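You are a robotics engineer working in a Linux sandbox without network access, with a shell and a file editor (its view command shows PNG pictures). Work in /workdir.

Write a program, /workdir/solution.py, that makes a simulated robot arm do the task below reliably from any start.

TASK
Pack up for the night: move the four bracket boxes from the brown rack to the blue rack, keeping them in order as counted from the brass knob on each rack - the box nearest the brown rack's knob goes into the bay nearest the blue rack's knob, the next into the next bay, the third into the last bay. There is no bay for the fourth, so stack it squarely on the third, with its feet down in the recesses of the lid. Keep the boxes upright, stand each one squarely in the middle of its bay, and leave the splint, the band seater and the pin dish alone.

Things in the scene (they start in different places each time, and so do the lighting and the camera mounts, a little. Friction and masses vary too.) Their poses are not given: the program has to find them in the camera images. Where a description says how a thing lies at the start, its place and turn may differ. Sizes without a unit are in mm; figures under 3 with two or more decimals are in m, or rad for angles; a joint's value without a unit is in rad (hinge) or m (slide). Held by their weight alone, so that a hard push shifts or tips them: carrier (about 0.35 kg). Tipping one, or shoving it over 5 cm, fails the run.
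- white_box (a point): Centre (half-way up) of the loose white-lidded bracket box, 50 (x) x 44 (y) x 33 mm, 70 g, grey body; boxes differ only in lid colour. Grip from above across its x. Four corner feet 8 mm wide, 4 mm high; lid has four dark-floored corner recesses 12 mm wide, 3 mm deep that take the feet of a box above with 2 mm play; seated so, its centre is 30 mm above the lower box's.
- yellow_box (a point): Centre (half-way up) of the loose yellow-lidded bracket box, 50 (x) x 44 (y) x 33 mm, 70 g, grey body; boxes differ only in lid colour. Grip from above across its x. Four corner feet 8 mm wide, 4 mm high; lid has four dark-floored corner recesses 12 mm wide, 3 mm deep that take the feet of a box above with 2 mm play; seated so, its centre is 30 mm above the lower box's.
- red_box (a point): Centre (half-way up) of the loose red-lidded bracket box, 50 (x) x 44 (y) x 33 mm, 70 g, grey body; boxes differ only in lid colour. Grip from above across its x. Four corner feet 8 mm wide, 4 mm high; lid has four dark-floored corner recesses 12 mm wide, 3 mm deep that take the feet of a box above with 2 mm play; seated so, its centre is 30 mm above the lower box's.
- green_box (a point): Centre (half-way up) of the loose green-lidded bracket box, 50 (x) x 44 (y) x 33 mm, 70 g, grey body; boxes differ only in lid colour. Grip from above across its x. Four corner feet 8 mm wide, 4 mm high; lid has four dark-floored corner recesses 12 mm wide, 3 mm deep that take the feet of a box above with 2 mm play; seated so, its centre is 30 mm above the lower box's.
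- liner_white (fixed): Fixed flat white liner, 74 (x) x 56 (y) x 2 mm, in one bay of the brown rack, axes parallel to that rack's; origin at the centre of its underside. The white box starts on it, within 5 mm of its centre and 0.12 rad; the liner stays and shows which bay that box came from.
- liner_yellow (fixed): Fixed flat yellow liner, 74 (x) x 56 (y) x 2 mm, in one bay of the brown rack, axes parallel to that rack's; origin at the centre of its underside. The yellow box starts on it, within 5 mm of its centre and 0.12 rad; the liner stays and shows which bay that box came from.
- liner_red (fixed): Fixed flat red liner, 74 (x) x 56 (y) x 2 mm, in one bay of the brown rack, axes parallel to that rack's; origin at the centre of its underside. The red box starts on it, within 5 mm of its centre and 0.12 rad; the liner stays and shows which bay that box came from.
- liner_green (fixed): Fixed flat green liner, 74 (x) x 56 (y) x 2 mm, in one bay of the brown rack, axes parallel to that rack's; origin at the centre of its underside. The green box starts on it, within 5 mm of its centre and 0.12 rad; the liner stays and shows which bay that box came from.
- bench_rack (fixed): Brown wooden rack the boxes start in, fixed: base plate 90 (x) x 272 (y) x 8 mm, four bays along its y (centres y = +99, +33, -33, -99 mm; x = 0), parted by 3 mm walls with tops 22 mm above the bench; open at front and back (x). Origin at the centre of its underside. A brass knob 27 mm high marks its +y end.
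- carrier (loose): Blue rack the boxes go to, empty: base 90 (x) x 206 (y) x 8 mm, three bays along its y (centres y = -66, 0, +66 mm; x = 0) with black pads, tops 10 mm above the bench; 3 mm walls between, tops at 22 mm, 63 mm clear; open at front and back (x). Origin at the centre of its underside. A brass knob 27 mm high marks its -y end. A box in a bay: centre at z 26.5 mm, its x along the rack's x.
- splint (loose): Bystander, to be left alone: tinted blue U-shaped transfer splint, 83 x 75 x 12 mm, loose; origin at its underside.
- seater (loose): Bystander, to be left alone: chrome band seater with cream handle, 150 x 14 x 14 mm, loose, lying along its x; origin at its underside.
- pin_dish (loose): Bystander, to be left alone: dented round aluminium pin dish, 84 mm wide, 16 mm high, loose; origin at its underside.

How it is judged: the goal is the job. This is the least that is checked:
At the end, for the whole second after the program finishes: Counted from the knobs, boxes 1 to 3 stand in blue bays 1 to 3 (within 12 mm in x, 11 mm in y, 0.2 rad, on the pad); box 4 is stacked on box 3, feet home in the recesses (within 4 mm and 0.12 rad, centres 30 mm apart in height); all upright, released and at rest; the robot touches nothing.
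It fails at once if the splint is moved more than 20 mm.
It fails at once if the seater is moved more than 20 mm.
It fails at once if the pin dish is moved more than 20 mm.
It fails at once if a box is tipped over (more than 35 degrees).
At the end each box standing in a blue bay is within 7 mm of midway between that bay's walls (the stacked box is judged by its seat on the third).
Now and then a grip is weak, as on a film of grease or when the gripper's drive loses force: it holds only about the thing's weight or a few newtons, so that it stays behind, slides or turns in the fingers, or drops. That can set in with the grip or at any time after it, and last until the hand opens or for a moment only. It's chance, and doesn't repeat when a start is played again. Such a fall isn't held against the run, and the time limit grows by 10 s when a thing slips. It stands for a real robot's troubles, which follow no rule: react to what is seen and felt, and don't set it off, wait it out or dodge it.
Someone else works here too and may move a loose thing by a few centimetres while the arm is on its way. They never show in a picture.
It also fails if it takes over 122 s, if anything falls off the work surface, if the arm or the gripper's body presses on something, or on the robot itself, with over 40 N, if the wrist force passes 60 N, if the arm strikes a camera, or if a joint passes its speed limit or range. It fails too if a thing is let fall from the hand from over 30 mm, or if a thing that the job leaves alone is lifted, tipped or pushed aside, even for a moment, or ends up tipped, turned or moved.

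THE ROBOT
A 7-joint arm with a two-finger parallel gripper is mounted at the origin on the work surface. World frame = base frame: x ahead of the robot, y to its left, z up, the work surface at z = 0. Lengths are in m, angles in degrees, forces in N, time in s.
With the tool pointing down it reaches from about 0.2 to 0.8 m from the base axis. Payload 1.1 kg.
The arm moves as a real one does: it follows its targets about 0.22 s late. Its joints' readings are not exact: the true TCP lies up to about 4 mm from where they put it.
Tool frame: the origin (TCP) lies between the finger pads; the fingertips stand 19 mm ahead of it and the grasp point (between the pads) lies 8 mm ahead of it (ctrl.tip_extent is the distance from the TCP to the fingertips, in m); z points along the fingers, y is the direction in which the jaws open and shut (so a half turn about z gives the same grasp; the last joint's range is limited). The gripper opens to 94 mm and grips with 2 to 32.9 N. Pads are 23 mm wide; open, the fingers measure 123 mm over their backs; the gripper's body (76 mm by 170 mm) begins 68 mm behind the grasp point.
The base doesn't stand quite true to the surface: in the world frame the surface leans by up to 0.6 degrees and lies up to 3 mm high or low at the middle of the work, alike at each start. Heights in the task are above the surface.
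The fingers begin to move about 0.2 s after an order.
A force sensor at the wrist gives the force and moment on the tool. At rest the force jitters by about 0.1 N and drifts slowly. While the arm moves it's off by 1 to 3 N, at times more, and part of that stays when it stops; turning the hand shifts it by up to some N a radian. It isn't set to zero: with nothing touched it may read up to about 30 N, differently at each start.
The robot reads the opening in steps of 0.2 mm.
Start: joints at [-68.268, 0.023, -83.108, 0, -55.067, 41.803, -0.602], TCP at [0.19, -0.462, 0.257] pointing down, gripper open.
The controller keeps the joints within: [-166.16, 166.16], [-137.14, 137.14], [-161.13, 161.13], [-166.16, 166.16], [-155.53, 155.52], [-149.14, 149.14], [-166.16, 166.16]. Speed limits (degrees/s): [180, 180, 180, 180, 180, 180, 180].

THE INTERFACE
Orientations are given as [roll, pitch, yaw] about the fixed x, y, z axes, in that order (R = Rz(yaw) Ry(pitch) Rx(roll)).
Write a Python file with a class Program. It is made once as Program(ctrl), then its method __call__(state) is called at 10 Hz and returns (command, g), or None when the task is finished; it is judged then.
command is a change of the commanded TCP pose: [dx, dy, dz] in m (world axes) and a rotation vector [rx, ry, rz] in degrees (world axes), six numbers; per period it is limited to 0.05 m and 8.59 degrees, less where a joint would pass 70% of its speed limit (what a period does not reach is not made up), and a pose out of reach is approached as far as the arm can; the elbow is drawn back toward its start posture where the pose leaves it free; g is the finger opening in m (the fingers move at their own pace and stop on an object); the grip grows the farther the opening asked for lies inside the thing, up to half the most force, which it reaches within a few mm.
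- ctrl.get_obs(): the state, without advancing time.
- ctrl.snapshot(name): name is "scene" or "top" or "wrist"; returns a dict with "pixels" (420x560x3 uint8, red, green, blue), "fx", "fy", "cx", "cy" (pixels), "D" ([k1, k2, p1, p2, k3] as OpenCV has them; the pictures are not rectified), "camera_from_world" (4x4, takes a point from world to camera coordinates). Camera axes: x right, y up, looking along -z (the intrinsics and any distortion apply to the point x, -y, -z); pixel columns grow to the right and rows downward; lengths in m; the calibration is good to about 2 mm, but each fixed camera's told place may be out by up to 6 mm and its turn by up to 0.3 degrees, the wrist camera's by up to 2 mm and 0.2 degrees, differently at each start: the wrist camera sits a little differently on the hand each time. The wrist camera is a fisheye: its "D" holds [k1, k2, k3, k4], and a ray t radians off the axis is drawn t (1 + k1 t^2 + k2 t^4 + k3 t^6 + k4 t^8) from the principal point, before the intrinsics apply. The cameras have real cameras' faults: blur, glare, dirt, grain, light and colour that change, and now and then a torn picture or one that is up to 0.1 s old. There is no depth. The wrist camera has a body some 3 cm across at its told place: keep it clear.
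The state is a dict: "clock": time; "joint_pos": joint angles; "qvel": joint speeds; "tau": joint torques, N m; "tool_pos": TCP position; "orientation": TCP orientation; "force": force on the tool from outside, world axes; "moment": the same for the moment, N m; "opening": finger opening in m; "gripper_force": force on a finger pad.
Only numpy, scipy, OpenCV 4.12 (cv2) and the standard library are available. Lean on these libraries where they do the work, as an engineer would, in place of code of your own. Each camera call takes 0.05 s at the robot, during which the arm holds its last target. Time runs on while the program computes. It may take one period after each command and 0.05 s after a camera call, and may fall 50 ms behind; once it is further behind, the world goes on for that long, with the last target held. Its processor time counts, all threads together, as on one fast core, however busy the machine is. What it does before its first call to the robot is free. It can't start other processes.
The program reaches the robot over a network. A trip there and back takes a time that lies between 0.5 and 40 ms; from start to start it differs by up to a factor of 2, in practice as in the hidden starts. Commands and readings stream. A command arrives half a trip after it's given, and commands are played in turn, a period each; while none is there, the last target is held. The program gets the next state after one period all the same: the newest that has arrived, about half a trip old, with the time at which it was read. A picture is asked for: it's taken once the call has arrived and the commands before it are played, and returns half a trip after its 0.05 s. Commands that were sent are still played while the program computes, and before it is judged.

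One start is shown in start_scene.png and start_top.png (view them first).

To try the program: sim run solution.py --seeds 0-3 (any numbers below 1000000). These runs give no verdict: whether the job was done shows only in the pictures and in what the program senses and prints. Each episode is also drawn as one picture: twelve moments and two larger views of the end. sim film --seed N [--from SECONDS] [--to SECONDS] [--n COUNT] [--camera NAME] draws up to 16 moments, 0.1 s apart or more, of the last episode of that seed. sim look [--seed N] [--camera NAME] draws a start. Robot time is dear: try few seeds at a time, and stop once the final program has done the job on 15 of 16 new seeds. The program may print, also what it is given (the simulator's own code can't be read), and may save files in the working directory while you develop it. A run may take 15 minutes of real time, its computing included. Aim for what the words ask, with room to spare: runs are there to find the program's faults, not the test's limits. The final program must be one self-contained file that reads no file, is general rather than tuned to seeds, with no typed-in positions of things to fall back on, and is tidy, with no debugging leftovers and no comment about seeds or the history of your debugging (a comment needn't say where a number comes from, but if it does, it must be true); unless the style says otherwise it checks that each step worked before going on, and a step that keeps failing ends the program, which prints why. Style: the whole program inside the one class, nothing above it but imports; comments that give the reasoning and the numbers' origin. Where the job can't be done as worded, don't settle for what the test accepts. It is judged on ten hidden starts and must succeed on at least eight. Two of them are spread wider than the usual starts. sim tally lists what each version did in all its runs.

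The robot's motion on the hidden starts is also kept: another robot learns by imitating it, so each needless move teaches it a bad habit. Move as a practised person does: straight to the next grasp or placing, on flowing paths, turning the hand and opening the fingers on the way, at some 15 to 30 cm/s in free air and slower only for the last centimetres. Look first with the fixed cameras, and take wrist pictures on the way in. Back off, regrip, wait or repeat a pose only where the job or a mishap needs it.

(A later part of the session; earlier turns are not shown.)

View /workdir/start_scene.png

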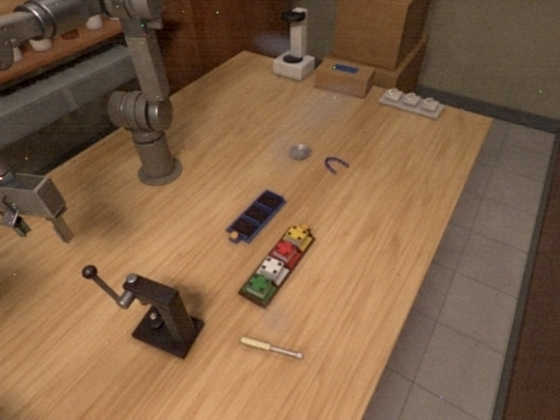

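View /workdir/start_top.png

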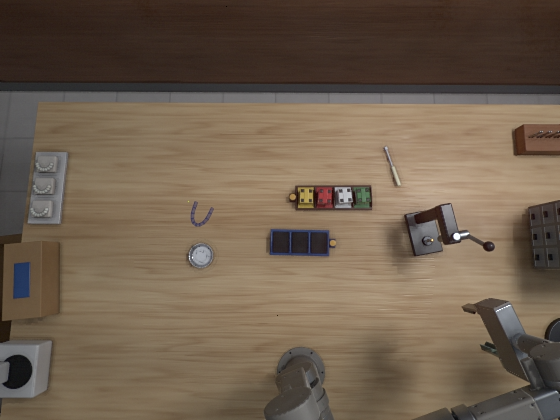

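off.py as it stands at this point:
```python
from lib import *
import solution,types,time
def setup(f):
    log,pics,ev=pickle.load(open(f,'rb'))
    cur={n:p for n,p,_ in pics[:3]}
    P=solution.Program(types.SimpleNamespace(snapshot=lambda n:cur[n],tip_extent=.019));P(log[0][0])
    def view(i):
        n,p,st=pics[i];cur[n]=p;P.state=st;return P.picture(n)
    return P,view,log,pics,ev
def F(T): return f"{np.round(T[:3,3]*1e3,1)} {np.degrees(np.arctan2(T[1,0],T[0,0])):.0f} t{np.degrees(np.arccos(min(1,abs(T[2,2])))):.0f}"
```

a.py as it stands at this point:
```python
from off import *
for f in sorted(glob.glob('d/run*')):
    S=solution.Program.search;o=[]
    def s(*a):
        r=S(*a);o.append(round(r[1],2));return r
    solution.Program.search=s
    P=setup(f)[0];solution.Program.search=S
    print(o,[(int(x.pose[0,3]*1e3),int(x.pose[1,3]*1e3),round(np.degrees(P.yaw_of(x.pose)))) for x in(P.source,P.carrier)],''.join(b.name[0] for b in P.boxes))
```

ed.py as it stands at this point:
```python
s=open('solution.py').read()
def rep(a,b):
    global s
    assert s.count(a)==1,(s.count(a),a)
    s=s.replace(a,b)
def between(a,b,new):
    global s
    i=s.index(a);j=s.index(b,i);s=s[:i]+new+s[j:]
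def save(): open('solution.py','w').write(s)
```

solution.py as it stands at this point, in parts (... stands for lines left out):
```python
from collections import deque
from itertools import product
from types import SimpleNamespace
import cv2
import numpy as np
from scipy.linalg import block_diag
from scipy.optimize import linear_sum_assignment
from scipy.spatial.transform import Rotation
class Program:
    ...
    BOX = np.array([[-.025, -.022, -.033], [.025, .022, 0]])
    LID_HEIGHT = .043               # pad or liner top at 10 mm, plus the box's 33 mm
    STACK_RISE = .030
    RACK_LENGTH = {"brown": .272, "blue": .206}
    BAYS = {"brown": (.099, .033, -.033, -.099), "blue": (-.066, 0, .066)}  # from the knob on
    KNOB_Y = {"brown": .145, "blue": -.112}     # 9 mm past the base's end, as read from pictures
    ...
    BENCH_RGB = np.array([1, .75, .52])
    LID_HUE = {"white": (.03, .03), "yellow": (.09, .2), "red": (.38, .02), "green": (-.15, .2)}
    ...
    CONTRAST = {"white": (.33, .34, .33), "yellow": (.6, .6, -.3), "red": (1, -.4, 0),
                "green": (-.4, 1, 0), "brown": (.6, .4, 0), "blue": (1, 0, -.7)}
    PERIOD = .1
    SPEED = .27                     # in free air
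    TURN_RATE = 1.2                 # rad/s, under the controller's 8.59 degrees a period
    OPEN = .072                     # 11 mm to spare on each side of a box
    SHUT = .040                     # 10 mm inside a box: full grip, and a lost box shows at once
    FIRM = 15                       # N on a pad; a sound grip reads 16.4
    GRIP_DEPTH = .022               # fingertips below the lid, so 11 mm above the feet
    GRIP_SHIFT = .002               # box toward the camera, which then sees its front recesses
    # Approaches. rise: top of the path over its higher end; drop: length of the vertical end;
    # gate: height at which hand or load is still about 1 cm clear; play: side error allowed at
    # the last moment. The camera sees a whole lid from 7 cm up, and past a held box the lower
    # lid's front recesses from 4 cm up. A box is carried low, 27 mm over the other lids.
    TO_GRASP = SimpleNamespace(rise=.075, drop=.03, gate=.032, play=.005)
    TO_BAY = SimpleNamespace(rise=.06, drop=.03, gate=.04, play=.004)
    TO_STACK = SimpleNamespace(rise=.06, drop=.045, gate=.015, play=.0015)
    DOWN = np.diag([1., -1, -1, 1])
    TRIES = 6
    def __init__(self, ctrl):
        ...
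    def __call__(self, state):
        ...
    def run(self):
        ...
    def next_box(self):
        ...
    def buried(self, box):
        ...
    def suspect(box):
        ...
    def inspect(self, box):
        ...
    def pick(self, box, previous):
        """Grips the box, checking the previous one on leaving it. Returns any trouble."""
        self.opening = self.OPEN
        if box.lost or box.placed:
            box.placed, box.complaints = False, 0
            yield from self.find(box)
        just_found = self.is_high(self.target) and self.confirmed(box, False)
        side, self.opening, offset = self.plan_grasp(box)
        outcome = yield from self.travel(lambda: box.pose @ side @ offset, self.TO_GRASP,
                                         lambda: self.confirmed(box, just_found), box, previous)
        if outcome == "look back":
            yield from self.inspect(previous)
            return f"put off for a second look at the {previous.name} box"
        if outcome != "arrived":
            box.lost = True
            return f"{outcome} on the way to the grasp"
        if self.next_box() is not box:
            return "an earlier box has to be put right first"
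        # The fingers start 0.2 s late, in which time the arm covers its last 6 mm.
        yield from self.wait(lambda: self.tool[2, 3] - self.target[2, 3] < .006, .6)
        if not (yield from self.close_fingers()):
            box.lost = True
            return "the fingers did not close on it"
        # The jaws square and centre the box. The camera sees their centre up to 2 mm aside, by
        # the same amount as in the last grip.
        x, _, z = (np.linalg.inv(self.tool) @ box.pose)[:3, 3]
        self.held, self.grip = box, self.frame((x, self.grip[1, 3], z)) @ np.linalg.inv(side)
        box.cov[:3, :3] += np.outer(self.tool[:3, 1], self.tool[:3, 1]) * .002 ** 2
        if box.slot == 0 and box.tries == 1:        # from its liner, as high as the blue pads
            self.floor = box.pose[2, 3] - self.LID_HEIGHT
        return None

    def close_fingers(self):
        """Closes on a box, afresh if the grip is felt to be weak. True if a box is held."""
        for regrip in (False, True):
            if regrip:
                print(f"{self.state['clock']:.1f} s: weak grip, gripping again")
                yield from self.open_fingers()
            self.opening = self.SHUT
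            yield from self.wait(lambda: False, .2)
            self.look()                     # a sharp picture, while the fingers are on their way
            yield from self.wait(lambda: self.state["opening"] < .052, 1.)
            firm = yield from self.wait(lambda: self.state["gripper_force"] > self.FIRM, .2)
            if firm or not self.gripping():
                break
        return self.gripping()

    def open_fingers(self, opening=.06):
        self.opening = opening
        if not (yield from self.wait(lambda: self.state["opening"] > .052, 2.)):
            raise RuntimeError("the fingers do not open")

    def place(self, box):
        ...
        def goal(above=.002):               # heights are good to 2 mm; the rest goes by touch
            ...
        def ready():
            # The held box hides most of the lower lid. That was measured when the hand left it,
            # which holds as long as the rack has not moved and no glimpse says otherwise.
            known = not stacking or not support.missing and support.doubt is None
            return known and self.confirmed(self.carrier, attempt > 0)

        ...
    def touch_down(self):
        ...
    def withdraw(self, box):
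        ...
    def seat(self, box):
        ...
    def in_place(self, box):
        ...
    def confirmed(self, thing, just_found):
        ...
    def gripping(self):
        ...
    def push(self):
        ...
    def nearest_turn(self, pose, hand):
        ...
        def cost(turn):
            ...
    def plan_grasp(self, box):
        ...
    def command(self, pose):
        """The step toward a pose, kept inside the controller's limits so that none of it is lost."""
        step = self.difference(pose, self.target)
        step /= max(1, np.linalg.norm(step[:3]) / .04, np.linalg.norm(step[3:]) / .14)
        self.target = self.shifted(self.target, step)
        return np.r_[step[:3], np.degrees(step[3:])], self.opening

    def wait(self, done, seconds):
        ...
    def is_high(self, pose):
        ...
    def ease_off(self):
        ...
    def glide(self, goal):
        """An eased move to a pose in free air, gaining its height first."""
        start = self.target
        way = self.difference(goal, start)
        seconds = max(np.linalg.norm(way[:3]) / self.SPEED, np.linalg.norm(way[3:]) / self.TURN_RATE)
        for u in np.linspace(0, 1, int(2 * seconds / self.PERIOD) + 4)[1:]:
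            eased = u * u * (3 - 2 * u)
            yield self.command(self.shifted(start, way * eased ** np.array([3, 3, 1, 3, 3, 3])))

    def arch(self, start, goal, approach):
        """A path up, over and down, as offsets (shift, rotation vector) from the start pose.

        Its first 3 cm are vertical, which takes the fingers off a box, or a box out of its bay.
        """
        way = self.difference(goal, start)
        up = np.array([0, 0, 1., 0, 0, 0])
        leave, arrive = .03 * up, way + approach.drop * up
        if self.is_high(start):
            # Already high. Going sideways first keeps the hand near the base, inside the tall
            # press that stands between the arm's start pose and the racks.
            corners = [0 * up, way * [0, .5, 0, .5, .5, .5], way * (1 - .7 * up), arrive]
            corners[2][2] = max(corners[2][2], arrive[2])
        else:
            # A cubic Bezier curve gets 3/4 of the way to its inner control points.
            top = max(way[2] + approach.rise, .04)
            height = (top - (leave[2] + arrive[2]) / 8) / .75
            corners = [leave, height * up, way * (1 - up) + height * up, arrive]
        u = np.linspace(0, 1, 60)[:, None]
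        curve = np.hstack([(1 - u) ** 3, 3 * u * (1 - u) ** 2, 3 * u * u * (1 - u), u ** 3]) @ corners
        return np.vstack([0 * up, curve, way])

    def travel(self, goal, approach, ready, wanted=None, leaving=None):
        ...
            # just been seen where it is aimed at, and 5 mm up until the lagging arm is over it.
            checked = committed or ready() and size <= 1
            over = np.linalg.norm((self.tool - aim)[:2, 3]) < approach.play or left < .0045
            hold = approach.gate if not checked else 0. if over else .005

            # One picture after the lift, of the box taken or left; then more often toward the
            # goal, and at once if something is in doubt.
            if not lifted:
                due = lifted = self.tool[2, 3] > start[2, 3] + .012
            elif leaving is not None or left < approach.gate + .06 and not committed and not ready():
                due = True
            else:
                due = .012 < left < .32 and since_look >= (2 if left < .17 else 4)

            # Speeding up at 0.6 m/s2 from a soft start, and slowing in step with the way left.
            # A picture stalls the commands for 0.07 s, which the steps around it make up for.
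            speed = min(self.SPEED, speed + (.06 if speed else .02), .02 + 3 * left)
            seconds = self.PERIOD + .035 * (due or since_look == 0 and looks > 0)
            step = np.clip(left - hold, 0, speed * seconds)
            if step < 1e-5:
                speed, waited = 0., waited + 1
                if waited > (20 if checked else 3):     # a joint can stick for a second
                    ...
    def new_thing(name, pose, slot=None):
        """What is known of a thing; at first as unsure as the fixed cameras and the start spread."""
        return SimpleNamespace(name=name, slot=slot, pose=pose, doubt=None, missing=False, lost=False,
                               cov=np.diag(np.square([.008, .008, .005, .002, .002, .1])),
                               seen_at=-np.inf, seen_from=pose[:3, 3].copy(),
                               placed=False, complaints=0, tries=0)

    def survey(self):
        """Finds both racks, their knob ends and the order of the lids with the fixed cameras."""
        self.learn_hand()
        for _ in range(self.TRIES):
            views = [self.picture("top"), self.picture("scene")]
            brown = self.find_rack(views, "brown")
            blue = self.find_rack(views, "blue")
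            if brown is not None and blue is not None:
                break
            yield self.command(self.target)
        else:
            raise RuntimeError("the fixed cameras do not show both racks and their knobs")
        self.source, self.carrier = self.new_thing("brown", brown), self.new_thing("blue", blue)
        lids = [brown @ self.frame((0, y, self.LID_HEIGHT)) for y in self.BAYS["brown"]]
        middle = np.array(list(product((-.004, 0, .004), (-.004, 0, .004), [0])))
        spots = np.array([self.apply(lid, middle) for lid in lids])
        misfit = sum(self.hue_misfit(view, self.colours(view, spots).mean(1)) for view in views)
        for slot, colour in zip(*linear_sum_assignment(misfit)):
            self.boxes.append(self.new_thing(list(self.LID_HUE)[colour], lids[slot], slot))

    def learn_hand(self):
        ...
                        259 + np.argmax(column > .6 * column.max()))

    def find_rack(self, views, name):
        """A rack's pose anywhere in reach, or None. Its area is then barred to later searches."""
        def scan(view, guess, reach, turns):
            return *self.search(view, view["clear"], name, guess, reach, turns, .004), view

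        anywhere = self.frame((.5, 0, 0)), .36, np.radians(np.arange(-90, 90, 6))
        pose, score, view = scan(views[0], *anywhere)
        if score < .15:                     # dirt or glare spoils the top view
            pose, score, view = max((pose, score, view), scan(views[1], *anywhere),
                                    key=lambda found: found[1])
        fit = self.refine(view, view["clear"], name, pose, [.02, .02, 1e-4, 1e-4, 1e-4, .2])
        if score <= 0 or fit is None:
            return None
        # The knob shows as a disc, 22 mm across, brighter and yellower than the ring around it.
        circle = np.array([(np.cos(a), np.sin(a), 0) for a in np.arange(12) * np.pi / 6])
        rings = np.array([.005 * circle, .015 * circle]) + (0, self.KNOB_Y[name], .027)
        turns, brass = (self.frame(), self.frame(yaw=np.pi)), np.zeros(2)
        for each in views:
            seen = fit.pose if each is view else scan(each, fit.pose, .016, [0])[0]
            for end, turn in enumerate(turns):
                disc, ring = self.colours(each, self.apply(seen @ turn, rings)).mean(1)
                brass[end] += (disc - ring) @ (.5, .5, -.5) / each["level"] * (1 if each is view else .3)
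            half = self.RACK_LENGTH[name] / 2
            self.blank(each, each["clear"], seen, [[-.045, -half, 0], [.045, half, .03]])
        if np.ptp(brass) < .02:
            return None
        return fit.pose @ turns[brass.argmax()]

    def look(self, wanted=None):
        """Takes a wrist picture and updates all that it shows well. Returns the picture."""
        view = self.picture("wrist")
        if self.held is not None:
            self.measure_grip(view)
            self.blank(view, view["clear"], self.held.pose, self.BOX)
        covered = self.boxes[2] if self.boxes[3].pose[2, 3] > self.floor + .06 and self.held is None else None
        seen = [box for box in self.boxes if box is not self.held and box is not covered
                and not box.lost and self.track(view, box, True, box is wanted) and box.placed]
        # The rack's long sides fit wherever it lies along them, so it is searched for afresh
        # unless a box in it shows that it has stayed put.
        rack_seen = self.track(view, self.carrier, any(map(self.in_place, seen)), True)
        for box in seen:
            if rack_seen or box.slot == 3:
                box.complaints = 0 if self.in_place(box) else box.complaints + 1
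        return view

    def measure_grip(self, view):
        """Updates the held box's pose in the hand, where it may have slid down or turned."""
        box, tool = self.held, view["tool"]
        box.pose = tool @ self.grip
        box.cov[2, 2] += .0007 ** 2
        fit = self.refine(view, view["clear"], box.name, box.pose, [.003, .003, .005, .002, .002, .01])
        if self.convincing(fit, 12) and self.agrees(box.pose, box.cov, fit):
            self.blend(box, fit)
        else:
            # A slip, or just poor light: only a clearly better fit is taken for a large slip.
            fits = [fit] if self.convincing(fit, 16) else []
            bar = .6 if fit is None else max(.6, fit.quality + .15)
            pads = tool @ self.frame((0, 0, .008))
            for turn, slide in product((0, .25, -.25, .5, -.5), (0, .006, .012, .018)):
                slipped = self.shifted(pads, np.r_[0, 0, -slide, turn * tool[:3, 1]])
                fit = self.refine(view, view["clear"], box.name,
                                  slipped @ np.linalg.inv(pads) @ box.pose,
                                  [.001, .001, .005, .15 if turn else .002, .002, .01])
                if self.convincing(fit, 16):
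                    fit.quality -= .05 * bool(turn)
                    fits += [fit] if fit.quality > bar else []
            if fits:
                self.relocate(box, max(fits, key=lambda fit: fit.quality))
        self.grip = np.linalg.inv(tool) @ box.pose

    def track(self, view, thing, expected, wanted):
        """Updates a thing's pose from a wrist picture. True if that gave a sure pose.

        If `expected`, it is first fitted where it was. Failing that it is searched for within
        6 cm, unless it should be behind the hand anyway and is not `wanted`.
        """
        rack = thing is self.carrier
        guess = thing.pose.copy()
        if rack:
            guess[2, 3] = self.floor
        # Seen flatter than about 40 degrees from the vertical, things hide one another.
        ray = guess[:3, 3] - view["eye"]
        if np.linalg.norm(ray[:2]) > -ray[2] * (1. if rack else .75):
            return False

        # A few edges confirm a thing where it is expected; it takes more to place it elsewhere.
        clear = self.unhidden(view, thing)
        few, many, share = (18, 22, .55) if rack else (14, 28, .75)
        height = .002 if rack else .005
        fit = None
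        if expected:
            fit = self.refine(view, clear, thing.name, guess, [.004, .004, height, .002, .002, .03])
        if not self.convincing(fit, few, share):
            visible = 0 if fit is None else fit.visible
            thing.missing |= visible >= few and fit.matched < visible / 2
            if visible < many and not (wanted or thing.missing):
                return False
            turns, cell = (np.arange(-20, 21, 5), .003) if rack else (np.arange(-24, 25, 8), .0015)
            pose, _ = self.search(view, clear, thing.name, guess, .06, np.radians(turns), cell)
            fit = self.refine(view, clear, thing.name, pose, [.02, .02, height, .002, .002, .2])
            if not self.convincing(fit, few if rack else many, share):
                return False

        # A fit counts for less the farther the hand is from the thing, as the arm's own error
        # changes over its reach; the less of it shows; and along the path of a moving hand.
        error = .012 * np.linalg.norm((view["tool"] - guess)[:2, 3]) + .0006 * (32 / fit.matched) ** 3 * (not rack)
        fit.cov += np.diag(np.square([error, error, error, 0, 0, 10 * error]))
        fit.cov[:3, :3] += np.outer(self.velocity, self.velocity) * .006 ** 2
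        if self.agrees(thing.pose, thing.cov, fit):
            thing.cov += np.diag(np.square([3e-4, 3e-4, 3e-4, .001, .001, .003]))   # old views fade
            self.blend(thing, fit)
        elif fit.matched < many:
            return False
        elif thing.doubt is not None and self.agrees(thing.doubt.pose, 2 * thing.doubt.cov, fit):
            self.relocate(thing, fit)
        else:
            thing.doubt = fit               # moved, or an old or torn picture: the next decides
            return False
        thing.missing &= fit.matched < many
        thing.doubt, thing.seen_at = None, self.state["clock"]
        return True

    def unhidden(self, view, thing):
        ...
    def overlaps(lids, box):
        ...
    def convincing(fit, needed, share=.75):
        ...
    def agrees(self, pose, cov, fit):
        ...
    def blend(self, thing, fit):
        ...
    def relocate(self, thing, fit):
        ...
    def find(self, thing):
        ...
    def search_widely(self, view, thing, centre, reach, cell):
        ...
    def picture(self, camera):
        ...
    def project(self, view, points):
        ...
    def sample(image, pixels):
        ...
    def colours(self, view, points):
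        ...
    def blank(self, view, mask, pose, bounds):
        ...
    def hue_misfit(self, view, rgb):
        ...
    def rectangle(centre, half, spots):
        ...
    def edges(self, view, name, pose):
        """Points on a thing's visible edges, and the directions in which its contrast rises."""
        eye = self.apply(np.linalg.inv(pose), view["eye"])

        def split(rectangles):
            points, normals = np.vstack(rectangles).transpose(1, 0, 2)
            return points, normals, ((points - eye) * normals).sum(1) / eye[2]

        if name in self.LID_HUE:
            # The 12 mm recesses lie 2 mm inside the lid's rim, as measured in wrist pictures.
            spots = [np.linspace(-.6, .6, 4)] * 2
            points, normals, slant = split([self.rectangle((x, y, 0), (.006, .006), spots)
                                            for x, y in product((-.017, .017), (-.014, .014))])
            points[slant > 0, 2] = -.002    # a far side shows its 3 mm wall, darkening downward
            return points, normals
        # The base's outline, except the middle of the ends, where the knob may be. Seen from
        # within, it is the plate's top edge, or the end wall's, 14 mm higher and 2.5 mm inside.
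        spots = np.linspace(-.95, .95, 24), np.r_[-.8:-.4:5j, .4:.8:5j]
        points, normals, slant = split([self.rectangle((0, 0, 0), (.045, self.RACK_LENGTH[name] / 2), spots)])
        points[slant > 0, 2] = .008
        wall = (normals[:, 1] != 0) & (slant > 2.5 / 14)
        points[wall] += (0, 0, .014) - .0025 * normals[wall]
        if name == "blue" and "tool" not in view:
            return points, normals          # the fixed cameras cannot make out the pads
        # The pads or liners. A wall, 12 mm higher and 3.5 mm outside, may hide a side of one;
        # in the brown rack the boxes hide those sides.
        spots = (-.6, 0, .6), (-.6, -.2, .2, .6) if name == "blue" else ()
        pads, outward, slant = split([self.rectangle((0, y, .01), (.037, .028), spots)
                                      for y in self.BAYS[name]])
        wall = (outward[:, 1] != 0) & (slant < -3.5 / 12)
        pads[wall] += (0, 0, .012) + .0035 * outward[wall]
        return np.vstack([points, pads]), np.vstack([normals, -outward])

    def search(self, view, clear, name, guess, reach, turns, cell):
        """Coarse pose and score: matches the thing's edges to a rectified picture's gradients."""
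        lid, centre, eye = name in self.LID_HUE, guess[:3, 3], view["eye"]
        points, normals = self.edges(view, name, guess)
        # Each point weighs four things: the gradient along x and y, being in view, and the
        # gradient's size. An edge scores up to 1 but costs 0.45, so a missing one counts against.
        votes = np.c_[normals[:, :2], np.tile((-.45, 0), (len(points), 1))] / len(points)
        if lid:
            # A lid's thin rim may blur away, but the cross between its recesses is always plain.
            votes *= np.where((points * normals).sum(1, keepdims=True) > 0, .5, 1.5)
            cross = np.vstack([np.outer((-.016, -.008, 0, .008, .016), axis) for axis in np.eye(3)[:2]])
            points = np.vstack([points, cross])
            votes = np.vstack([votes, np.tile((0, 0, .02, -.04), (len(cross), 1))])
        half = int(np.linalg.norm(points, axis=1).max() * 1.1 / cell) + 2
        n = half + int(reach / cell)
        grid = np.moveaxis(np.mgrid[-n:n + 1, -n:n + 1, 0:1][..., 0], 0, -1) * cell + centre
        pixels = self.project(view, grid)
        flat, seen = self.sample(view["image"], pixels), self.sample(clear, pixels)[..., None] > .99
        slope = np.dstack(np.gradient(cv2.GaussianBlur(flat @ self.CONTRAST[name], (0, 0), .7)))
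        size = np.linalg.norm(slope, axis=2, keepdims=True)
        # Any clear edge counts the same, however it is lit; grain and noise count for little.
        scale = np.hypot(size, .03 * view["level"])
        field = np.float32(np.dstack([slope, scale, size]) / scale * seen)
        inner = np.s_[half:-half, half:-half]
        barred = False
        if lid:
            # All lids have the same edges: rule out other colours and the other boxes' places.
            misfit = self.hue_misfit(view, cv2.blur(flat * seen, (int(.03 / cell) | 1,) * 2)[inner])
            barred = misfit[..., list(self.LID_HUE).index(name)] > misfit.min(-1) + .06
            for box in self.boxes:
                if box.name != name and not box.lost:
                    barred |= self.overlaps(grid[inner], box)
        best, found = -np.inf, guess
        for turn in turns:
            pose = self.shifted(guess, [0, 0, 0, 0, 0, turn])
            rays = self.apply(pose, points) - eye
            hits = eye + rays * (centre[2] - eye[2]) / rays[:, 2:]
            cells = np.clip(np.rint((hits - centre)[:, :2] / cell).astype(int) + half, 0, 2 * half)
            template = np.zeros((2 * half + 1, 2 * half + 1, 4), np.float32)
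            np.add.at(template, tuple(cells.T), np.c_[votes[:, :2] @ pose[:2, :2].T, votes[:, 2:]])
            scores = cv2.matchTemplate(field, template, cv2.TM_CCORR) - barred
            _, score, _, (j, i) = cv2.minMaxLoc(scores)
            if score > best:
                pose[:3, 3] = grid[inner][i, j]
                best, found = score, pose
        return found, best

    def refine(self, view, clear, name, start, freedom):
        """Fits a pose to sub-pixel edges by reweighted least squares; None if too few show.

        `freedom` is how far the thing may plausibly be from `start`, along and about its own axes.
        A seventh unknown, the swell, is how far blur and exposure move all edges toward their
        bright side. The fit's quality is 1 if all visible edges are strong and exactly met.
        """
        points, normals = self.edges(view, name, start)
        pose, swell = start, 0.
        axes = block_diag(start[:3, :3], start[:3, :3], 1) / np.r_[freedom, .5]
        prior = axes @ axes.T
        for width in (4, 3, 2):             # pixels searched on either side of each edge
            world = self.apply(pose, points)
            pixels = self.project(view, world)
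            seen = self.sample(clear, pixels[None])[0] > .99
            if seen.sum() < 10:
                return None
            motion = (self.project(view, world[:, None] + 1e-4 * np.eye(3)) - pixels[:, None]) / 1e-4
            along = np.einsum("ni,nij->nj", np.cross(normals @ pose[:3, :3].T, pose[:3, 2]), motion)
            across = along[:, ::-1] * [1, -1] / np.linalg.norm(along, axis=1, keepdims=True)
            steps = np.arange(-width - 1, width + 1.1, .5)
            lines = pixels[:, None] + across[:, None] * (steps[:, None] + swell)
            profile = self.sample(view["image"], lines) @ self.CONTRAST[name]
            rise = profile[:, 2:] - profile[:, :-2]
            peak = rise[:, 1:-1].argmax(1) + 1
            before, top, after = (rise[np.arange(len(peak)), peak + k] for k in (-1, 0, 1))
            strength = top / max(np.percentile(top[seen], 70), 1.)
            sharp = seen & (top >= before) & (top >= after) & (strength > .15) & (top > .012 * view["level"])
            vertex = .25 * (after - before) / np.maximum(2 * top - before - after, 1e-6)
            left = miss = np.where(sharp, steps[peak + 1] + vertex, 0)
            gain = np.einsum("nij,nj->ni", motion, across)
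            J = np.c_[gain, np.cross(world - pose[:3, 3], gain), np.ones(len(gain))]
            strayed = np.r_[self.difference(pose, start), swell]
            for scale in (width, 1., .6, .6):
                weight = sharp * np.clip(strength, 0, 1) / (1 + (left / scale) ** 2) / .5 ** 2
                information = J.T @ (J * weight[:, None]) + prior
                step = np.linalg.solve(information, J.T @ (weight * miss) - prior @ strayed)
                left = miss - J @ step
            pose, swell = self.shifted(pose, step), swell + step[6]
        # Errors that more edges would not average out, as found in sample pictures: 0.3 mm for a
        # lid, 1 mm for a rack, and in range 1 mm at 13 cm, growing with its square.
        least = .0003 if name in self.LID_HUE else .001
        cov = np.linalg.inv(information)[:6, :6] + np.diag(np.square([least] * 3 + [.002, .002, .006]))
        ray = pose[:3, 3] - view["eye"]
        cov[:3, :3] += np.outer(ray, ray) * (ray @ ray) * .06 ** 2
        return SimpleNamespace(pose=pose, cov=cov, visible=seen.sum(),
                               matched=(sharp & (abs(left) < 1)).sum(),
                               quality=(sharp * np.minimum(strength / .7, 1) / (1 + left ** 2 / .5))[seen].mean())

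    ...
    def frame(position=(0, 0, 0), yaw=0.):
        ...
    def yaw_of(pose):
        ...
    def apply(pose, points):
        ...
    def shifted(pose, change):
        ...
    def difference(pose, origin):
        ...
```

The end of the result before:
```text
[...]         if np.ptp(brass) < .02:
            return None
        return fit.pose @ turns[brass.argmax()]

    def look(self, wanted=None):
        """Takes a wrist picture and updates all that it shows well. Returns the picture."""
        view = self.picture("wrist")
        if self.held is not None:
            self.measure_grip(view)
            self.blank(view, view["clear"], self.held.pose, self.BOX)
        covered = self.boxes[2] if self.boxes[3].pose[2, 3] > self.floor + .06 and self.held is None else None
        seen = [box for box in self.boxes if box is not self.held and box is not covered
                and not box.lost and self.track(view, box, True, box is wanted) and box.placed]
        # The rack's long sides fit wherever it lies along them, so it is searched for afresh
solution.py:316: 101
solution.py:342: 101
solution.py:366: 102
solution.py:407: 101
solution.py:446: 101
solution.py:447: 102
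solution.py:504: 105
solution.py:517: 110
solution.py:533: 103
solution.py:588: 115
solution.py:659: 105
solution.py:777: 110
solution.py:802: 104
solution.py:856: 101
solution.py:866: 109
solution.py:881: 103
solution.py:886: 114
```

```bash
cd /workdir; cat > a.py <<'E'
from off import *
for f in sorted(glob.glob('d/run*')):
    P,view,log,pics,ev=setup(f);o=f[5:11]
    for i in(1,2):
      for t in(P.source,P.carrier):
        v=view(i);A=P.frame((.5,0,0)),.36,np.radians(np.arange(-90,90,6)),.004
        s=P.search(v,v['clear'],t.name,t.pose,.02,[-.05,0,.05],.004)[1]
        c=v['clear'].copy();P.blank(v,c,t.pose,[[-.05,-.14,0],[.05,.14,.03]]);w=P.search(v,c,t.name,*A)[1]
        for u in(P.source,P.carrier):P.blank(v,c,u.pose,[[-.05,-.14,0],[.05,.14,.03]])
        o+=f' | {t.name} {s:.2f} other {w:.2f} rest {P.search(v,c,t.name,*A)[1]:.2f}'
    print(o)
cv2.imwrite('m.png',np.hstack([ortho(pics[i][1],.02,.25,.75,-.55,.25,.001) for i in(1,2)]))
E
python3 a.py
```

View /workdir/m.png

```text
130075 | brown 0.40 other 0.03 rest 0.03 | blue 0.53 other 0.43 rest 0.01 | brown 0.23 other 0.11 rest 0.10 | blue 0.50 other 0.23 rest 0.14
212012 | brown 0.41 other 0.02 rest 0.02 | blue 0.53 other 0.50 rest 0.02 | brown 0.26 other 0.12 rest 0.12 | blue 0.50 other 0.38 rest 0.16
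281442 | brown 0.36 other 0.04 rest 0.04 | blue 0.53 other 0.46 rest 0.05 | brown 0.38 other 0.04 rest 0.04 | blue 0.49 other 0.30 rest 0.06
282218 | brown 0.35 other 0.04 rest 0.04 | blue 0.53 other 0.48 rest 0.03 | brown 0.25 other 0.03 rest 0.03 | blue 0.46 other 0.38 rest 0.06
290989 | brown 0.35 other 0.02 rest 0.02 | blue 0.53 other 0.42 rest 0.03 | brown 0.18 other 0.09 rest 0.08 | blue 0.49 other 0.36 rest 0.16
347255 | brown 0.38 other 0.02 rest 0.02 | blue 0.53 other 0.46 rest 0.08 | brown 0.30 other 0.03 rest 0.03 | blue 0.46 other 0.32 rest 0.12
372435 | brown 0.33 other 0.02 rest 0.02 | blue 0.53 other 0.41 rest 0.03 | brown 0.22 other 0.12 rest 0.12 | blue 0.47 other 0.19 rest 0.13
389202 | brown 0.35 other 0.05 rest 0.05 | blue 0.50 other 0.34 rest 0.07 | brown 0.14 other 0.05 rest 0.05 | blue 0.48 other 0.19 rest 0.05
456565 | brown 0.37 other 0.04 rest 0.04 | blue 0.53 other 0.43 rest 0.04 | brown 0.38 other 0.09 rest 0.09 | blue 0.45 other 0.40 rest 0.10
457385 | brown 0.34 other 0.07 rest 0.07 | blue 0.53 other 0.46 rest 0.10 | brown 0.22 other 0.06 rest 0.06 | blue 0.46 other 0.39 rest 0.10
479997 | brown 0.39 other 0.01 rest 0.01 | blue 0.52 other 0.44 rest 0.00 | brown 0.21 other 0.09 rest 0.09 | blue 0.47 other 0.33 rest 0.11
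499637 | brown 0.30 other 0.06 rest 0.06 | blue 0.52 other 0.43 rest 0.03 | brown 0.27 other 0.05 rest 0.05 | blue 0.45 other 0.37 rest 0.05
515237 | brown 0.40 other 0.03 rest 0.03 | blue 0.52 other 0.35 rest 0.13 | brown 0.23 other 0.05 rest 0.05 | blue 0.50 other 0.16 rest 0.16
531758 | brown 0.39 other 0.03 rest 0.05 | blue 0.52 other 0.45 rest 0.01 | brown 0.28 other 0.02 rest 0.03 | blue 0.50 other 0.22 rest 0.07
561965 | brown 0.37 other 0.04 rest 0.04 | blue 0.53 other 0.38 rest 0.03 | brown 0.22 other 0.05 rest 0.05 | blue 0.47 other 0.25 rest 0.09
566804 | brown 0.37 other 0.03 rest 0.03 | blue 0.52 other 0.45 rest 0.02 | brown 0.24 other 0.05 rest 0.05 | blue 0.48 other 0.39 rest 0.06
568640 | brown 0.37 other 0.10 rest 0.10 | blue 0.53 other 0.41 rest 0.05 | brown 0.13 other 0.12 rest 0.12 | blue 0.48 other 0.24 rest 0.15
587961 | brown 0.40 other 0.02 rest 0.04 | blue 0.53 other 0.45 rest 0.05 | brown 0.22 other 0.17 rest 0.17 | blue 0.46 other 0.34 rest 0.20
607054 | brown 0.39 other 0.01 rest 0.01 | blue 0.52 other 0.43 rest 0.05 | brown 0.25 other 0.10 rest 0.10 | blue 0.50 other 0.40 rest 0.14
643972 | brown 0.31 other 0.04 rest 0.04 | blue 0.53 other 0.42 rest 0.12 | brown 0.18 other 0.12 rest 0.12 | blue 0.48 other 0.35 rest 0.15
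```

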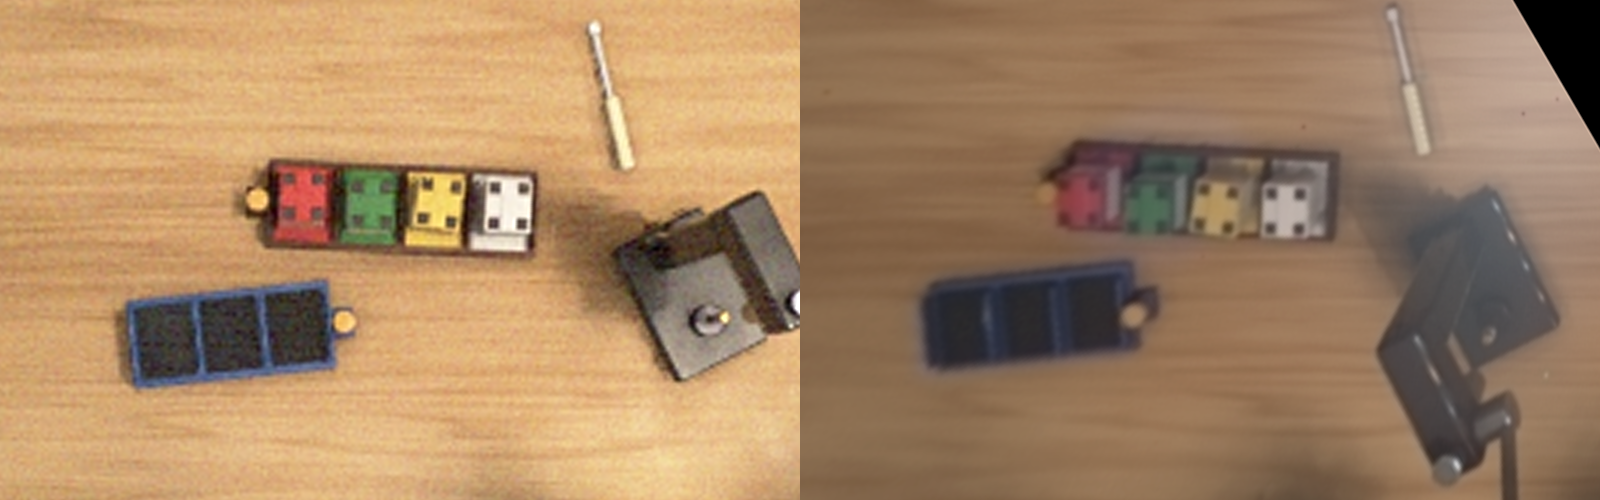

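```bash
cd /workdir; python3 - <<'E'
from ed import *
rep("""        anywhere = self.frame((.5, 0, 0)), .36, np.radians(np.arange(-90, 90, 6))""","""        degrees = 3 if name == "brown" else 6       # only a narrow rim of the brown rack shows
        anywhere = self.frame((.5, 0, 0)), .36, np.radians(np.arange(-90, 90, degrees))""")
rep("rise: top of the path over its higher end; drop: length of the vertical end;","rise: top of the path over its goal; drop: length of its vertical end;")
rep("""        covered = self.boxes[2] if self.boxes[3].pose[2, 3] > self.floor + .06 and self.held is None else None
        seen = [box for box in self.boxes if box is not self.held and box is not covered
                and not box.lost and self.track(view, box, True, box is wanted) and box.placed]
""","""        seen = []                           # the placed boxes that this picture shows
        for box in self.boxes:
            if box is not self.held and not box.lost and not self.buried(box):
                if self.track(view, box, True, box is wanted) and box.placed:
                    seen.append(box)
""")
between('''        """What is known of a thing;''',"    def survey",'''        """What is known of a rack or box, at first only from the fixed cameras."""
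        return SimpleNamespace(
            name=name, slot=slot, pose=pose, seen_at=-np.inf, placed=False, tries=0,
            cov=np.diag(np.square([.008, .008, .005, .002, .002, .1])),
            doubt=None,                     # a fit elsewhere, waiting for a second picture
            missing=False,                  # it did not show where it should have
            lost=False,                     # it has to be searched for
            complaints=0)                   # pictures in a row that showed it badly placed

''')
rep('"""The step toward a pose, kept inside the controller\'s limits so that none of it is lost."""','"""The step toward a pose, inside the controller\'s limits so that none of it is lost."""')
rep("""        seconds = max(np.linalg.norm(way[:3]) / self.SPEED, np.linalg.norm(way[3:]) / self.TURN_RATE)""","""        seconds = max(np.linalg.norm(way[:3]) / self.SPEED,
                      np.linalg.norm(way[3:]) / self.TURN_RATE)""")
rep("""        curve = np.hstack([(1 - u) ** 3, 3 * u * (1 - u) ** 2, 3 * u * u * (1 - u), u ** 3]) @ corners
        return np.vstack([0 * up, curve, way])""","""        weights = np.hstack([(1 - u) ** 3, 3 * u * (1 - u) ** 2, 3 * u * u * (1 - u), u ** 3])
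        return np.vstack([0 * up, weights @ corners, way])""")
rep("""            if not lifted:
                due""","""            unsure = left < approach.gate + .06 and not committed and not ready()
            if not lifted:
                due""")
rep("elif leaving is not None or left < approach.gate + .06 and not committed and not ready():","elif unsure or leaving is not None:")
rep("""                brass[end] += (disc - ring) @ (.5, .5, -.5) / each["level"] * (1 if each is view else .3)""","""                brass[end] += (disc - ring) @ (.5, .5, -.5) * weight""")
rep("""            for end, turn in enumerate(turns):""","""            weight = (1 if each is view else .3) / each["level"]
            for end, turn in enumerate(turns):""")
rep("""box.name, box.pose, [.003, .003, .005, .002, .002, .01])""","""box.name, box.pose,
                          [.003, .003, .005, .002, .002, .01])""")
rep(""" + .0006 * (32 / fit.matched) ** 3 * (not rack)""","""
        error += 0 if rack else .0006 * (32 / fit.matched) ** 3""")
rep("""        points, normals, slant = split([self.rectangle((0, 0, 0), (.045, self.RACK_LENGTH[name] / 2), spots)])""","""        half = .045, self.RACK_LENGTH[name] / 2
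        points, normals, slant = split([self.rectangle((0, 0, 0), half, spots)])""")
rep("np.outer((-.016, -.008, 0, .008, .016), axis) for axis","np.outer(np.arange(-2, 3) * .008, axis) for axis")
rep("""            motion = (self.project(view, world[:, None] + 1e-4 * np.eye(3)) - pixels[:, None]) / 1e-4""","""            nudged = self.project(view, world[:, None] + 1e-4 * np.eye(3))
            motion = (nudged - pixels[:, None]) / 1e-4      # pixels per metre along each axis""")
rep("""            sharp = seen & (top >= before) & (top >= after) & (strength > .15) & (top > .012 * view["level"])""","""            sharp = (seen & (top >= before) & (top >= after)
                     & (strength > .15) & (top > .012 * view["level"]))""")
rep("""        return SimpleNamespace(pose=pose, cov=cov, visible=seen.sum(),
                               matched=(sharp & (abs(left) < 1)).sum(),
                               quality=(sharp * np.minimum(strength / .7, 1) / (1 + left ** 2 / .5))[seen].mean())""","""        merit = sharp * np.minimum(strength / .7, 1) / (1 + left ** 2 / .5)
        return SimpleNamespace(pose=pose, cov=cov, visible=seen.sum(), quality=merit[seen].mean(),
                               matched=(sharp & (abs(left) < 1)).sum())""")
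rep("yield from self.open_fingers()","yield from self.open_fingers(.06)")
rep("def open_fingers(self, opening=.06)","def open_fingers(self, opening)")
rep("# A picture stalls the commands for 0.07 s, which","# A picture stalls the commands about 0.07 s, which")
rep("""        # which holds""" if False else """        if self.next_box() is not box:
            return "an earlier""","""        if self.next_box() is not box:
            return "an earlier""")
save()
E
awk 'length>100{print FNR": "length}' solution.py; sed -n 522,720p solution.py; sim run solution.py --seeds 100-107
```

```text
670: 105
895: 103
            self.measure_grip(view)
            self.blank(view, view["clear"], self.held.pose, self.BOX)
        seen = []                           # the placed boxes that this picture shows
        for box in self.boxes:
            if box is not self.held and not box.lost and not self.buried(box):
                if self.track(view, box, True, box is wanted) and box.placed:
                    seen.append(box)
        # The rack's long sides fit wherever it lies along them, so it is searched for afresh
        # unless a box in it shows that it has stayed put.
        rack_seen = self.track(view, self.carrier, any(map(self.in_place, seen)), True)
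        for box in seen:
            if rack_seen or box.slot == 3:
                box.complaints = 0 if self.in_place(box) else box.complaints + 1
        return view

    def measure_grip(self, view):
        """Updates the held box's pose in the hand, where it may have slid down or turned."""
        box, tool = self.held, view["tool"]
        box.pose = tool @ self.grip
        box.cov[2, 2] += .0007 ** 2
        fit = self.refine(view, view["clear"], box.name, box.pose,
                          [.003, .003, .005, .002, .002, .01])
        if self.convincing(fit, 12) and self.agrees(box.pose, box.cov, fit):
            self.blend(box, fit)
        else:
            # A slip, or just poor light: only a clearly better fit is taken for a large slip.
            fits = [fit] if self.convincing(fit, 16) else []
            bar = .6 if fit is None else max(.6, fit.quality + .15)
            pads = tool @ self.frame((0, 0, .008))
            for turn, slide in product((0, .25, -.25, .5, -.5), (0, .006, .012, .018)):
                slipped = self.shifted(pads, np.r_[0, 0, -slide, turn * tool[:3, 1]])
                fit = self.refine(view, view["clear"], box.name,
                                  slipped @ np.linalg.inv(pads) @ box.pose,
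                                  [.001, .001, .005, .15 if turn else .002, .002, .01])
                if self.convincing(fit, 16):
                    fit.quality -= .05 * bool(turn)
                    fits += [fit] if fit.quality > bar else []
            if fits:
                self.relocate(box, max(fits, key=lambda fit: fit.quality))
        self.grip = np.linalg.inv(tool) @ box.pose

    def track(self, view, thing, expected, wanted):
        """Updates a thing's pose from a wrist picture. True if that gave a sure pose.

        If `expected`, it is first fitted where it was. Failing that it is searched for within
        6 cm, unless it should be behind the hand anyway and is not `wanted`.
        """
        rack = thing is self.carrier
        guess = thing.pose.copy()
        if rack:
            guess[2, 3] = self.floor
        # Seen flatter than about 40 degrees from the vertical, things hide one another.
        ray = guess[:3, 3] - view["eye"]
        if np.linalg.norm(ray[:2]) > -ray[2] * (1. if rack else .75):
            return False

        # A few edges confirm a thing where it is expected; it takes more to place it elsewhere.
        clear = self.unhidden(view, thing)
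        few, many, share = (18, 22, .55) if rack else (14, 28, .75)
        height = .002 if rack else .005
        fit = None
        if expected:
            fit = self.refine(view, clear, thing.name, guess, [.004, .004, height, .002, .002, .03])
        if not self.convincing(fit, few, share):
            visible = 0 if fit is None else fit.visible
            thing.missing |= visible >= few and fit.matched < visible / 2
            if visible < many and not (wanted or thing.missing):
                return False
            turns, cell = (np.arange(-20, 21, 5), .003) if rack else (np.arange(-24, 25, 8), .0015)
            pose, _ = self.search(view, clear, thing.name, guess, .06, np.radians(turns), cell)
            fit = self.refine(view, clear, thing.name, pose, [.02, .02, height, .002, .002, .2])
            if not self.convincing(fit, few if rack else many, share):
                return False

        # A fit counts for less the farther the hand is from the thing, as the arm's own error
        # changes over its reach; the less of it shows; and along the path of a moving hand.
        error = .012 * np.linalg.norm((view["tool"] - guess)[:2, 3])
        error += 0 if rack else .0006 * (32 / fit.matched) ** 3
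        fit.cov += np.diag(np.square([error, error, error, 0, 0, 10 * error]))
        fit.cov[:3, :3] += np.outer(self.velocity, self.velocity) * .006 ** 2
        if self.agrees(thing.pose, thing.cov, fit):
            thing.cov += np.diag(np.square([3e-4, 3e-4, 3e-4, .001, .001, .003]))   # old views fade
            self.blend(thing, fit)
        elif fit.matched < many:
            return False
        elif thing.doubt is not None and self.agrees(thing.doubt.pose, 2 * thing.doubt.cov, fit):
            self.relocate(thing, fit)
        else:
            thing.doubt = fit               # moved, or an old or torn picture: the next decides
            return False
        thing.missing &= fit.matched < many
        thing.doubt, thing.seen_at = None, self.state["clock"]
        return True

    def unhidden(self, view, thing):
        """The picture's mask for a thing: the rack is hidden by the boxes as well as the hand."""
        clear = view["clear"].copy()
        if thing is self.carrier:
            for box in self.boxes:
                self.blank(view, clear, box.pose, self.BOX)
        return clear

    @staticmethod
    def overlaps(lids, box):
        """Whether boxes with these lid centres would stand well inside another box."""
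        return np.linalg.norm((lids - box.pose[:3, 3]) / [.038, .038, .022], axis=-1) < 1

    @staticmethod
    def convincing(fit, needed, share=.75):
        return fit is not None and fit.matched >= max(needed, share * fit.visible)

    def agrees(self, pose, cov, fit):
        """Whether a fit lies within four standard deviations of a pose."""
        miss = self.difference(fit.pose, pose)
        return miss @ np.linalg.solve(cov + fit.cov, miss) < 16

    def blend(self, thing, fit):
        """A Kalman update."""
        gain = thing.cov @ np.linalg.inv(thing.cov + fit.cov)
        thing.pose = self.shifted(thing.pose, gain @ self.difference(fit.pose, thing.pose))
        thing.cov = thing.cov - gain @ thing.cov

    def relocate(self, thing, fit):
        """Accepts that a thing has moved. The blue rack takes its boxes along."""
        change = self.difference(fit.pose, thing.pose)
        if thing is self.carrier and np.linalg.norm(change[:2]) + .066 * abs(change[5]) > .008:
            motion = fit.pose @ np.linalg.inv(thing.pose)
            for box in self.boxes:
                if box.placed and self.in_place(box):
                    moved = motion @ box.pose
                    box.pose = self.frame((*moved[:2, 3], box.pose[2, 3]), self.yaw_of(moved))
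                    box.cov += np.diag(np.square([.003, .003, 0, 0, 0, .03]))
                    box.missing = True      # until it has been seen well again
        thing.pose, thing.cov, thing.doubt = fit.pose, fit.cov, None
        thing.missing = thing.lost = False

    def find(self, thing):
        """After a mishap: rises to where the wrist camera has a free view, and searches widely."""
        centre = thing.pose[:3, 3].copy()
        for attempt, (back, aside) in enumerate(((.02, 0), (.07, .03), (.12, -.04), (0, -.04))):
            if attempt == 1:
                fit = self.search_widely(self.picture("scene"), thing, centre, .25, .003)
                centre = centre if fit is None else fit.pose[:3, 3]
            height = self.floor + (.14 if attempt == 0 else .18)
            above = self.frame((*centre[:2], height), self.yaw_of(self.target))
            above = above @ self.frame((back, aside, 0)) @ self.DOWN
            above[:2, 3] *= min(1, .77 / np.linalg.norm(above[:2, 3]))      # within reach
            yield from self.glide(above)
            if not (yield from self.wait(lambda: np.linalg.norm((self.tool - above)[:3, 3]) < .008, 2.)):
                self.target = self.tool.copy()      # the controller has cut some command short
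            fit = self.search_widely(self.look(), thing, centre, .13, .002)
            if fit is not None:
                self.relocate(thing, fit)
                return
        raise RuntimeError("the blue rack is not to be seen" if thing is self.carrier else
                           f"the {thing.name} lid is not to be seen; the box may have tipped over")

    def search_widely(self, view, thing, centre, reach, cell):
        """The best fit at any turn; a box may be on the bench, a rack or a box, and may lean."""
        clear, fits = self.unhidden(view, thing), []
        yaw, turns = self.yaw_of(thing.pose), np.radians(np.arange(-90, 90, 7.5))
        if thing is self.carrier:
            guess = self.frame((*centre[:2], self.floor), yaw)
            pose, _ = self.search(view, clear, thing.name, guess, reach, turns, .004)
            fit = self.refine(view, clear, thing.name, pose, [.02, .02, .002, .002, .002, .2])
            return fit if self.convincing(fit, 40, .5) else None
        others = [box for box in self.boxes if box is not thing]
        # Level on the bench or a rack, level on a box, or leaning 23 degrees on an edge or wall.
        for height, *lean in ((.04, 0, 0), (.072, 0, 0), (.044, .4, 0), (.044, -.4, 0),
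                              (.044, 0, .4), (.044, 0, -.4)):
            guess = self.frame((*centre[:2], self.floor + height), yaw)
            guess = self.shifted(guess, np.r_[0, 0, 0, guess[:3, :2] @ lean])
            pose, _ = self.search(view, clear, thing.name, guess, reach, turns, cell)
            tilt = .3 if any(lean) else .002
            for quarter in (0, np.pi / 2):  # the recesses lie nearly in a square
                fit = self.refine(view, clear, thing.name, pose @ self.frame(yaw=quarter),
                                  [.02, .02, .02, tilt, tilt, .2])
                if (self.convincing(fit, 40) and fit.quality > .62
                        and .025 < fit.pose[2, 3] - self.floor < .082
                        and not any(self.overlaps(fit.pose[:3, 3], box) for box in others)):
                    fit.quality -= .05 * any(lean)      # two more freedoms always fit better
                    fits.append(fit)
            if any(fit.quality > .82 for fit in fits):
                break
        return max(fits, key=lambda fit: fit.quality, default=None)

    # ------------------------------------------------------------------ vision

    def picture(self, camera):
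        """A snapshot with what the fits need; "clear" masks the pixels that show the scene."""
        view = dict(self.ctrl.snapshot(camera))
        place = np.linalg.inv(view["camera_from_world"])
        image = cv2.GaussianBlur(view["pixels"].astype(np.float32), (0, 0), .8)
        bench = np.median(image[110:240:4, 110:450:4], axis=(0, 1)) + 1     # fills most of this
        clear = np.zeros(image.shape[:2], np.float32)
        clear[3:-3, 3:-3] = 1
        view.update(image=image, clear=clear, eye=place[:3, 3],
                    balance=self.BENCH_RGB / bench, level=bench.mean())
        if camera == "wrist":
seed 100: ran (29.02 s, 0.45 s of it while the program computed)
  peaks (forces smoothed over 0.04 s; joint_speed as a share of its limit): {'wrist_N': 7.75, 'joint_speed': 0.35}
  printed:
    Packed, from the knob: red, white, yellow, green
seed 101: ran (32.7 s, 0.62 s of it while the program computed)
  peaks (forces smoothed over 0.04 s; joint_speed as a share of its limit): {'wrist_N': 10.48, 'joint_speed': 0.29}
  printed:
    6.4 s, green box: it slipped out of the fingers
    Packed, from the knob: green, yellow, red, white
seed 102: ran (26.87 s, 0.6 s of it while the program computed)
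  peaks (forces smoothed over 0.04 s; joint_speed as a share of its limit): {'wrist_N': 9.88, 'joint_speed': 0.31}; upsets: ['carrier was moved 26 mm at 5.8 s']
  printed:
    Packed, from the knob: white, yellow, green, red
seed 103: ran (28.31 s, 0.82 s of it while the program computed)
  peaks (forces smoothed over 0.04 s; joint_speed as a share of its limit): {'wrist_N': 12.08, 'joint_speed': 0.28}; upsets: ['carrier was moved 18 mm at 2.6 s']
  printed:
    Packed, from the knob: white, green, yellow, red
seed 104: ran (31.31 s, 1.03 s of it while the program computed)
  peaks (forces smoothed over 0.04 s; joint_speed as a share of its limit): {'wrist_N': 9.21, 'joint_speed': 0.33}
  printed:
    5.8 s, yellow box: it slipped out of the fingers
    Packed, from the knob: yellow, white, red, green
seed 105: ran (27.82 s, 0.47 s of it while the program computed)
  peaks (forces smoothed over 0.04 s; joint_speed as a share of its limit): {'wrist_N': 6.56, 'joint_speed': 0.33}; upsets: ['carrier was moved 29 mm at 3.8 s']
  printed:
    Packed, from the knob: green, white, red, yellow
seed 106: ran (28.62 s, 0.59 s of it while the program computed)
  peaks (forces smoothed over 0.04 s; joint_speed as a share of its limit): {'wrist_N': 14.1, 'joint_speed': 0.29}
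  printed:
    Packed, from the knob: yellow, white, green, red
seed 107: ran (32.71 s, 0.63 s of it while the program computed)
  peaks (forces smoothed over 0.04 s; joint_speed as a share of its limit): {'wrist_N': 10.06, 'joint_speed': 0.32}
  printed:
    17.9 s, yellow box: it slipped out of the fingers
    Packed, from the knob: red, green, yellow, white
seed 100 drawn, picture: /workdir/pics/film_48_100.png
seed 101 drawn, picture: /workdir/pics/film_48_101.png
seed 102 drawn, picture: /workdir/pics/film_48_102.png
seed 103 drawn, picture: /workdir/pics/film_48_103.png
seed 104 drawn, picture: /workdir/pics/film_48_104.png
seed 105 drawn, picture: /workdir/pics/film_48_105.png
seed 106 drawn, picture: /workdir/pics/film_48_106.png
seed 107 drawn, picture: /workdir/pics/film_48_107.png
8 run
```

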